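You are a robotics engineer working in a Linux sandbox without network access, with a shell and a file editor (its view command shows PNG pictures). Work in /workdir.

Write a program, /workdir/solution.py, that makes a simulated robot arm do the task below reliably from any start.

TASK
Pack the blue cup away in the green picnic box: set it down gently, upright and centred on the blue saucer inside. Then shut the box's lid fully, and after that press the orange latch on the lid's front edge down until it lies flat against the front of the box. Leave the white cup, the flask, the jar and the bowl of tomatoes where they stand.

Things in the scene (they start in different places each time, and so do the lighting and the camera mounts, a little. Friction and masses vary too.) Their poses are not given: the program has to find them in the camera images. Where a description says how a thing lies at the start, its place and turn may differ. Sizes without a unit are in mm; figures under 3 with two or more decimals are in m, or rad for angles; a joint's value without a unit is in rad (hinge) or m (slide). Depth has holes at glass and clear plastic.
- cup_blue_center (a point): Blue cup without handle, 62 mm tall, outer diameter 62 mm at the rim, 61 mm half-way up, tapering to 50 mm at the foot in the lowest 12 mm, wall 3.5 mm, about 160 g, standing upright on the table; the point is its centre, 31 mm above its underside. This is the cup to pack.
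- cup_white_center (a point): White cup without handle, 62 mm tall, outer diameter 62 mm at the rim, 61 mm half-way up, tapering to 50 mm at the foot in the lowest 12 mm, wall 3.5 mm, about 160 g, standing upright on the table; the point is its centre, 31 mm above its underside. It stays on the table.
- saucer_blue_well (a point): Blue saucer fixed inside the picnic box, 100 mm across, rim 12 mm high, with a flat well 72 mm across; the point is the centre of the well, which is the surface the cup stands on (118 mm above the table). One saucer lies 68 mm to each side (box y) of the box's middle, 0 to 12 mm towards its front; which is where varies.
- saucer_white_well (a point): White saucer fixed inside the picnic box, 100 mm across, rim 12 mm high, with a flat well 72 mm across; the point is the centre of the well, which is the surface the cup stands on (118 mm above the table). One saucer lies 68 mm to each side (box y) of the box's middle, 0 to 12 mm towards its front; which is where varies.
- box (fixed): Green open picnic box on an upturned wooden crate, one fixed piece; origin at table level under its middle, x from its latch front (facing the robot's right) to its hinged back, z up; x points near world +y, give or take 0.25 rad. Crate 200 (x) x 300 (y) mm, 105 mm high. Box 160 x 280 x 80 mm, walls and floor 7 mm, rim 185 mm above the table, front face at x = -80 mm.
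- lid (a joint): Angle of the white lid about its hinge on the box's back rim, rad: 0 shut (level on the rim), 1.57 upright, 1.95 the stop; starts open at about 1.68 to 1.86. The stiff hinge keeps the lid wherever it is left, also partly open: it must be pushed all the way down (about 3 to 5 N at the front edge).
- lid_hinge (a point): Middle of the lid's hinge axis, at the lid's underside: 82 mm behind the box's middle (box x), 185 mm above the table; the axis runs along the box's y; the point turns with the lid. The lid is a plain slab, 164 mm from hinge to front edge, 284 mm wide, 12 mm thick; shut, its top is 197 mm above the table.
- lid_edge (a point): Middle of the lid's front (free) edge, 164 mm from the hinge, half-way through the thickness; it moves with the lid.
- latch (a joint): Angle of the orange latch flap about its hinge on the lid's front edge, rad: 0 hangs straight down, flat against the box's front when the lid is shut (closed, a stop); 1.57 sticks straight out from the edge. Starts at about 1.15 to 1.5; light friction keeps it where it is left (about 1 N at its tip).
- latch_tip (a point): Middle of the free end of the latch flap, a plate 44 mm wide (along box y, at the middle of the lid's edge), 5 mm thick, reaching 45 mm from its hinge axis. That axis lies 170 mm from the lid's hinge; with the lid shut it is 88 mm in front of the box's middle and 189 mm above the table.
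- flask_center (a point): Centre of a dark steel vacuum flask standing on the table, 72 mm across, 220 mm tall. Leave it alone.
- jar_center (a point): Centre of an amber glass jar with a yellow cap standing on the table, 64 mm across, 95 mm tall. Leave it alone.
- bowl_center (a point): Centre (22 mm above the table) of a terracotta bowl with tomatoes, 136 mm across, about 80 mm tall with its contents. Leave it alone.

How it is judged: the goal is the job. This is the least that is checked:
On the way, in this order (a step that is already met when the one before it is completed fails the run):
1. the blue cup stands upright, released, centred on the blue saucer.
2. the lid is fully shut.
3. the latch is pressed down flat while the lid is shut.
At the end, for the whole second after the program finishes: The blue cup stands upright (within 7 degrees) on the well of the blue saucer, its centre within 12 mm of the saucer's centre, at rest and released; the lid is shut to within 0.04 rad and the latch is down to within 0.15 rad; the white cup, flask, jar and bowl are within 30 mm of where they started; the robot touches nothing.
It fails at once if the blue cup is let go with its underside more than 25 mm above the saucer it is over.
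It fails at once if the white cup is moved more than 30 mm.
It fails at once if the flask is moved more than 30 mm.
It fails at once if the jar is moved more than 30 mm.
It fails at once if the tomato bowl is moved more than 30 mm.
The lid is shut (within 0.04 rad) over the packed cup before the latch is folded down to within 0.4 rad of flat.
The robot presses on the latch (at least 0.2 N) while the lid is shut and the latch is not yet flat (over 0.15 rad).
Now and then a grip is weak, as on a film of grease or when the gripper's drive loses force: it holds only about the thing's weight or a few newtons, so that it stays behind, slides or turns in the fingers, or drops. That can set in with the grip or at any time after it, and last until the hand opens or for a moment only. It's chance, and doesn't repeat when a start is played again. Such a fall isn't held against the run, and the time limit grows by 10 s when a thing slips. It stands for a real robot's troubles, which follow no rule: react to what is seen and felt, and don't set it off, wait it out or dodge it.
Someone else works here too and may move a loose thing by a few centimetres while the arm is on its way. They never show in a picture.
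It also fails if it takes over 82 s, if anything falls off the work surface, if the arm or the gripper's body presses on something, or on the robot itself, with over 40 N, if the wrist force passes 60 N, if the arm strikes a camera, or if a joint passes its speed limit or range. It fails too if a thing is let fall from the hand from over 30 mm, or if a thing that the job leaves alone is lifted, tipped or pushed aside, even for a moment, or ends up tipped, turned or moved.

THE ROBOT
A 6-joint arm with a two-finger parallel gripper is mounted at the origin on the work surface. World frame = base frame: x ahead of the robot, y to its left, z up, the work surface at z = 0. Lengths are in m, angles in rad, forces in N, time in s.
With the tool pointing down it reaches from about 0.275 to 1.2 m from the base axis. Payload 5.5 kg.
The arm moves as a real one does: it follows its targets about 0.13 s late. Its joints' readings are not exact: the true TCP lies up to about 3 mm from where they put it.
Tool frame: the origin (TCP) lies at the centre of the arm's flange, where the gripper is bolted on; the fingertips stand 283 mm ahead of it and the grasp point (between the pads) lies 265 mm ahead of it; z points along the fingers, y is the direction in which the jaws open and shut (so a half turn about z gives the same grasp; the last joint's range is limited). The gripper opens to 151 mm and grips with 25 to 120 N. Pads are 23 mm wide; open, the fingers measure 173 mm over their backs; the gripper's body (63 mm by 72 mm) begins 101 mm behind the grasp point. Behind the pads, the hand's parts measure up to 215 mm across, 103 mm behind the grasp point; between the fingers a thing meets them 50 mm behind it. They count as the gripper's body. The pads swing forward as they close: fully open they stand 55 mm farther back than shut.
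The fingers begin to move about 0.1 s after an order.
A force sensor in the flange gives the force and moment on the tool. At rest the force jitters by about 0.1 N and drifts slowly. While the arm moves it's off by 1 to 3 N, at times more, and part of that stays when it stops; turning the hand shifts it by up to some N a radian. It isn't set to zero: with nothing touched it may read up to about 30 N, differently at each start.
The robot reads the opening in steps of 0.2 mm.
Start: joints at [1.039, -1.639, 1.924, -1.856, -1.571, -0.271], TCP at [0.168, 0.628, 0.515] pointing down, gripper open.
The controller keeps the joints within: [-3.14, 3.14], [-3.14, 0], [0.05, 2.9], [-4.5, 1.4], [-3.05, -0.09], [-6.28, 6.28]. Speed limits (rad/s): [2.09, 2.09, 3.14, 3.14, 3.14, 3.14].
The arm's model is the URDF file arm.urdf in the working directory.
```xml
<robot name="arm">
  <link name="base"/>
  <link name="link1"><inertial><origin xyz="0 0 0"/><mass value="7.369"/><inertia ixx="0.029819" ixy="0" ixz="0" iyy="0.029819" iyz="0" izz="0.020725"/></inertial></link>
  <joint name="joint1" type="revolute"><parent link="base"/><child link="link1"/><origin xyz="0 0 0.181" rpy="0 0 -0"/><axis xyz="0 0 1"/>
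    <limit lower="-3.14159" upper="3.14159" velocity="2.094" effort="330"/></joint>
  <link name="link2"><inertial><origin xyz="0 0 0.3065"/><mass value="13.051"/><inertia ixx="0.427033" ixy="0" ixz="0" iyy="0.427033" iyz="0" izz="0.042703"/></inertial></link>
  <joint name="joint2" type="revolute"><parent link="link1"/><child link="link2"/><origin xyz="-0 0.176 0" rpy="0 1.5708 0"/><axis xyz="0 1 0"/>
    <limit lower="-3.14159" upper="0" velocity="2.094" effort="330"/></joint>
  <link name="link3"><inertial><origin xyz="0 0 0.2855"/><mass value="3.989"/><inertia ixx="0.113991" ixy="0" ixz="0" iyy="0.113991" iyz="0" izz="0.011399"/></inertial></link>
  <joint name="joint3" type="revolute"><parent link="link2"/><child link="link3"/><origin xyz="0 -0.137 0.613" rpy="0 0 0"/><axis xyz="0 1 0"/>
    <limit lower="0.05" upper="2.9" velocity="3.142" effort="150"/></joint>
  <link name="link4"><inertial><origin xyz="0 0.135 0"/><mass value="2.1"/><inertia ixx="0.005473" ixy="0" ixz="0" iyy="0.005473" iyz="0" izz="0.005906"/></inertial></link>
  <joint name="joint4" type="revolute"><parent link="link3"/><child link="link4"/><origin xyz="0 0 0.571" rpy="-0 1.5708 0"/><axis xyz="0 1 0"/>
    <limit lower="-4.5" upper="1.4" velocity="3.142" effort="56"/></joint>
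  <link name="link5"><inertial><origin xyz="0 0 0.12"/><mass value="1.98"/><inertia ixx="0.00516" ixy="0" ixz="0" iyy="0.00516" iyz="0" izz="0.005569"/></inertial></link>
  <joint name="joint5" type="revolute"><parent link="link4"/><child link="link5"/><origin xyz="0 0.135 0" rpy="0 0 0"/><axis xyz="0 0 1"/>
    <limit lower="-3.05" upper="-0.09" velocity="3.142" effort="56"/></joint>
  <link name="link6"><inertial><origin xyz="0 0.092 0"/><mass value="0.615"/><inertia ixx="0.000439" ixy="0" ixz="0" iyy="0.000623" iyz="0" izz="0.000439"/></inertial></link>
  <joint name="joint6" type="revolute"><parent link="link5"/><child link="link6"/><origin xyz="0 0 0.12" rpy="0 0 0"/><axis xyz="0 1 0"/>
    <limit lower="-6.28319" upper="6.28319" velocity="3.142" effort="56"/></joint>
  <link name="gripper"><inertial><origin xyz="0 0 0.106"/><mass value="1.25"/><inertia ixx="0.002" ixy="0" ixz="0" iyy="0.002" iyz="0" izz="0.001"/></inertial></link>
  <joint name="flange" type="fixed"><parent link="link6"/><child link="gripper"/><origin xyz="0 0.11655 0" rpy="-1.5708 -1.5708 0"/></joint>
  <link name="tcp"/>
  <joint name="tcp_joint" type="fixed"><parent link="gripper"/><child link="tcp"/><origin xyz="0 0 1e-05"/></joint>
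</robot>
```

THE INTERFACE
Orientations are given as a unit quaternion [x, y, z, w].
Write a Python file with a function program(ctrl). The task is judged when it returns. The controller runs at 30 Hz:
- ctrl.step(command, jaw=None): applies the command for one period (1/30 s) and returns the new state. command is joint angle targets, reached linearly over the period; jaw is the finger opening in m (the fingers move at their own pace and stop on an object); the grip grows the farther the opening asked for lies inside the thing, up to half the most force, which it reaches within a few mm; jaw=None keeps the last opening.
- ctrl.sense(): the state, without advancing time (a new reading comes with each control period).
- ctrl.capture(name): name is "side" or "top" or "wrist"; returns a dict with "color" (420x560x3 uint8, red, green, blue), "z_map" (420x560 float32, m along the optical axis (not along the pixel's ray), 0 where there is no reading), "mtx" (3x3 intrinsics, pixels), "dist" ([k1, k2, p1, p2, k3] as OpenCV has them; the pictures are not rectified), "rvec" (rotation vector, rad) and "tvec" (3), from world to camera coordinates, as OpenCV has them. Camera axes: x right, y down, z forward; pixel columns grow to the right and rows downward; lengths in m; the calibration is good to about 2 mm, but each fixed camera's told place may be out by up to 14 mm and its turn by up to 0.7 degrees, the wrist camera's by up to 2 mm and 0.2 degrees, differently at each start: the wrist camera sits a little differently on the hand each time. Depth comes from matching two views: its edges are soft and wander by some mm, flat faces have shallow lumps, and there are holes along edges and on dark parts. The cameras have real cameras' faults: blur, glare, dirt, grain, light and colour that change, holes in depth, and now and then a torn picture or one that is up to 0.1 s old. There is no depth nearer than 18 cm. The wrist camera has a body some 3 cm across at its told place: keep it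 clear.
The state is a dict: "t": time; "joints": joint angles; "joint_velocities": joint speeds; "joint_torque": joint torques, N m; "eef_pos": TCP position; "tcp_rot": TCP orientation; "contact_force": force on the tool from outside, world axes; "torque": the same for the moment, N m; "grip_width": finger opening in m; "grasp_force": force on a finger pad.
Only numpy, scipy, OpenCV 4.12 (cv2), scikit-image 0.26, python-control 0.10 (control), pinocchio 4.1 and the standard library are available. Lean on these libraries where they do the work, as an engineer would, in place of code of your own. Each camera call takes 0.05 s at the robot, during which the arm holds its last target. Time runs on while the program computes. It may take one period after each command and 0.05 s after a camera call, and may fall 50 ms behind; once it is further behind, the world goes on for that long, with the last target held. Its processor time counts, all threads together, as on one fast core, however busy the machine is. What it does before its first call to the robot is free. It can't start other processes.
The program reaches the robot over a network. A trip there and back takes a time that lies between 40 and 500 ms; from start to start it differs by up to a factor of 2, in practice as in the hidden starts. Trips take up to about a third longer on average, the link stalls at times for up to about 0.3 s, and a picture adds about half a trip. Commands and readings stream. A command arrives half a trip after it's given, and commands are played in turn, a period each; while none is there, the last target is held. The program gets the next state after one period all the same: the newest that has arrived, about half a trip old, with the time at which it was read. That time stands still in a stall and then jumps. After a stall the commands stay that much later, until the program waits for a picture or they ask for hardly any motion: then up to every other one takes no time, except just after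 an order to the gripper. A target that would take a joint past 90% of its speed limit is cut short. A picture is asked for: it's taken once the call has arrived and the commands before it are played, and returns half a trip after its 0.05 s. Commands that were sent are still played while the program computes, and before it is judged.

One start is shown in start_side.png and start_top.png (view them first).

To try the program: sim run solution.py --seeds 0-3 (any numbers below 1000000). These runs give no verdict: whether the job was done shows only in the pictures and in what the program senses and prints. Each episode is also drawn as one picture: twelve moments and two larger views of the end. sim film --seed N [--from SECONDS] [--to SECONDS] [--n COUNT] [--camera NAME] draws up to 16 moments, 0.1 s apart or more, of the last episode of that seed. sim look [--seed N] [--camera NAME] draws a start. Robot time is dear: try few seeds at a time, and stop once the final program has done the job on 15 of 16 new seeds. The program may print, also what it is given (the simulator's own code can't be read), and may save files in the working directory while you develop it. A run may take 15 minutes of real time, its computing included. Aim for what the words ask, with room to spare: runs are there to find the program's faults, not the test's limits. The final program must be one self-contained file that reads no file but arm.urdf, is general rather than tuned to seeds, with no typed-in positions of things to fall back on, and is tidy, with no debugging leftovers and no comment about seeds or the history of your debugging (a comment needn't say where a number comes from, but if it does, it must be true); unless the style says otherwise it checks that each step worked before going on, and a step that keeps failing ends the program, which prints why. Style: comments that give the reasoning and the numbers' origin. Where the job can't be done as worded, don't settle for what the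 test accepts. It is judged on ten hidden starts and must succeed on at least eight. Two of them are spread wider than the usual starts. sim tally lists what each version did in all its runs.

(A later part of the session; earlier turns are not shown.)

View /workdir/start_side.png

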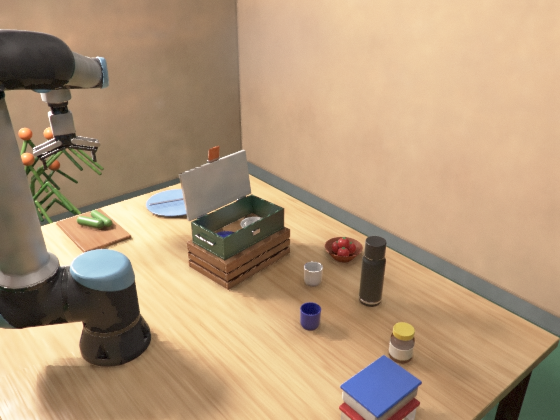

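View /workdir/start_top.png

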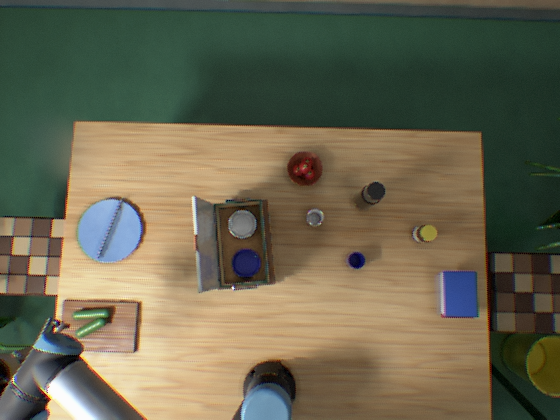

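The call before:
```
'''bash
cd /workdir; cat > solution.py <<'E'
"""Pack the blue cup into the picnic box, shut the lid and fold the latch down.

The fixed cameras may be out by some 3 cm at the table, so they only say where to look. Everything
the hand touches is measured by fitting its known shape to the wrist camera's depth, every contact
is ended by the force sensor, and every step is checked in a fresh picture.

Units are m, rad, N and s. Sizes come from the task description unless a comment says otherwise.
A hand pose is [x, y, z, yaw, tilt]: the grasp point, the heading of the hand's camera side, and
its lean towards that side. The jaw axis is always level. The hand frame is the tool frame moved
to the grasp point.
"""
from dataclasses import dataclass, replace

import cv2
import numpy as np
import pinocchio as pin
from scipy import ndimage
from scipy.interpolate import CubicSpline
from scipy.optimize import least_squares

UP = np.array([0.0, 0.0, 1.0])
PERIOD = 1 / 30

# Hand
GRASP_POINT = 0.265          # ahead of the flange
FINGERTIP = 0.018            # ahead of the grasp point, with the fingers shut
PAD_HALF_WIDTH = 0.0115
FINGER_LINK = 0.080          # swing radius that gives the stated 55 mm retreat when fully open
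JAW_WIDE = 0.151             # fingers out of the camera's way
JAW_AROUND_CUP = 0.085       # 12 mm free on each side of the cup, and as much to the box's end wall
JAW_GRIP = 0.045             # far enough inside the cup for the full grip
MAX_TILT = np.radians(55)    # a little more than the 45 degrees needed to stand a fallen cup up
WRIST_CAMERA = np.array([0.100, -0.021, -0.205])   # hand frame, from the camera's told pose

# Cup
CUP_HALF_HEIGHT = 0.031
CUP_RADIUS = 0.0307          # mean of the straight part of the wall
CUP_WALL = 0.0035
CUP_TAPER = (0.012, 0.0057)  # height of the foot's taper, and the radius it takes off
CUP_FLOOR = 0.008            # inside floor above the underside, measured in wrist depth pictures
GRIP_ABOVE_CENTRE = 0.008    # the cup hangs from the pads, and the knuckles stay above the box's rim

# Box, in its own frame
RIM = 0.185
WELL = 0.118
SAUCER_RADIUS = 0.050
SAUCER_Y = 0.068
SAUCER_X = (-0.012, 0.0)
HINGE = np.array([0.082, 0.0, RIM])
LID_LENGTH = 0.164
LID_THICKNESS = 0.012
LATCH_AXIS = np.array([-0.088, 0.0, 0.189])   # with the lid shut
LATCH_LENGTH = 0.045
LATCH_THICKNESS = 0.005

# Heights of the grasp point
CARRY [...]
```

View /workdir/dev/a.png

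```text
Box(x=0.5685633420944214, y=0.097713902592659, z=0.0, yaw=np.float64(1.3153509750405672), lid=1.77, latch=1.33) [array([ 0.5204, -0.1797,  0.0177]), array([0.653 , 0.5907, 0.019 ])] [array([ 0.5122, -0.161 ,  0.0419])] 0.054017066955566406
Box(x=np.float64(0.5639498186141859), y=np.float64(0.09868786530284586), z=np.float64(-9.534772321906624e-05), yaw=np.float64(1.3102844320187543), lid=np.float64(1.8015121438018273), latch=1.33) 0.9611111111111111 0.03933238983154297
[0.6301 0.079  0.1179] [-0.002 -0.069  0.118] 1.8008117193985875
Box(x=np.float64(0.5628786996346431), y=np.float64(0.09875907510365782), z=np.float64(0.00018338213770564607), yaw=np.float64(1.310757860970997), lid=np.float64(1.8001199205621141), latch=1.33) 0.97 0.03509712219238281
[0.629  0.0791 0.1182] [-0.002 -0.069  0.118] 1.8019333245660356
  pert Box(x=np.float64(0.5629660002081289), y=np.float64(0.09878807594733015), z=np.float64(0.00019891250668842996), yaw=np.float64(1.3113455754551706), lid=np.float64(-5439.437205576547), latch=1.33)
  pert Box(x=np.float64(0.5629502264739304), y=np.float64(0.09881713308517194), z=np.float64(0.00012278818679385545), yaw=np.float64(1.3113191379094957), lid=np.float64(1.7997758800887727), latch=1.33)
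  pert Box(x=np.float64(0.5629175741023691), y=np.float64(0.09878569186353438), z=np.float64(-1.5735837784757076e-05), yaw=np.float64(1.3111609030143538), lid=np.float64(1.8004293393406547), latch=1.33)
  pert Box(x=np.float64(0.5629062917938334), y=np.float64(0.0988498828416893), z=np.float64(0.00012490704463968613), yaw=np.float64(1.3110260371363593), lid=np.float64(454.1879319966553), latch=1.33)
[array([ 0.5169, -0.1602,  0.0416])] Cup(centre=array([ 0.5165, -0.1775,  0.0312]), axis=array([0.0122, 0.0533, 0.9985])) 0.04735517501831055
[array([ 0.5159, -0.1583,  0.0438])] Cup(centre=array([ 0.5154, -0.177 ,  0.0315]), axis=array([-0.01  ,  0.0312,  0.9995])) 0.05007457733154297
Box(x=0.557009756565094, y=0.16581088304519653, z=0.0, yaw=np.float64(1.5704743506191061), lid=1.77, latch=1.33) [array([ 0.5034, -0.406 ,  0.0209])] [array([ 0.5242, -0.3645,  0.0435])] 0.04711103439331055
Box(x=np.float64(0.5567866175208803), y=np.float64(0.18240047372237886), z=np.float64(-0.0006648828399039023), yaw=np.float64(1.5937542592617997), lid=np.float64(1.748334654306364), latch=1.33) 0.96 0.04433608055114746
[0.489  0.1708 0.1173] [-0.01   0.068  0.118] 1.7484521300785794
Box(x=np.float64(0.5564265446350237), y=np.float64(0.18217773424371658), z=np.float64(-0.0002888096617632383), yaw=np.float64(1.5934894763888412), lid=np.float64(1.7553460691770453), latch=1.33) 0.9744444444444444 0.0457918643951416
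[0.4887 0.1706 0.1177] [-0.01   0.068  0.118] 1.7532573485108427
  pert Box(x=np.float64(0.5563176256994656), y=np.float64(0.18222986144855732), z=np.float64(-0.0003448908243126368), yaw=np.float64(1.5929923306858467), lid=np.float64(1.7521373087647836), latch=1.33)
  pert Box(x=np.float64(0.5563329793339435), y=np.float64(0.18219450500725723), z=np.float64(-0.00033288787347042855), yaw=np.float64(1.593407014217177), lid=np.float64(1.754587286127216), latch=1.33)
  pert Box(x=np.float64(0.556293821333459), y=np.float64(0.1822299848606452), z=np.float64(-0.0003137148723158042), yaw=np.float64(1.593362484098662), lid=np.float64(11210.954520031033), latch=1.33)
  pert Box(x=np.float64(0.5563637968404528), y=np.float64(0.1831696044225242), z=np.float64(0.005588000527918226), yaw=np.float64(1.592363464710064), lid=np.float64(5703066.810410535), latch=1.33)
[array([ 0.4847, -0.341 ,  0.0463])] Cup(centre=array([ 0.4888, -0.3589,  0.0315]), axis=array([0.0108, 0.0471, 0.9988])) 0.04195594787597656
[array([ 0.4861, -0.3394,  0.0425])] Cup(centre=array([ 0.4878, -0.3586,  0.031 ]), axis=array([-0.0129,  0.0316,  0.9994])) 0.03950977325439453
```

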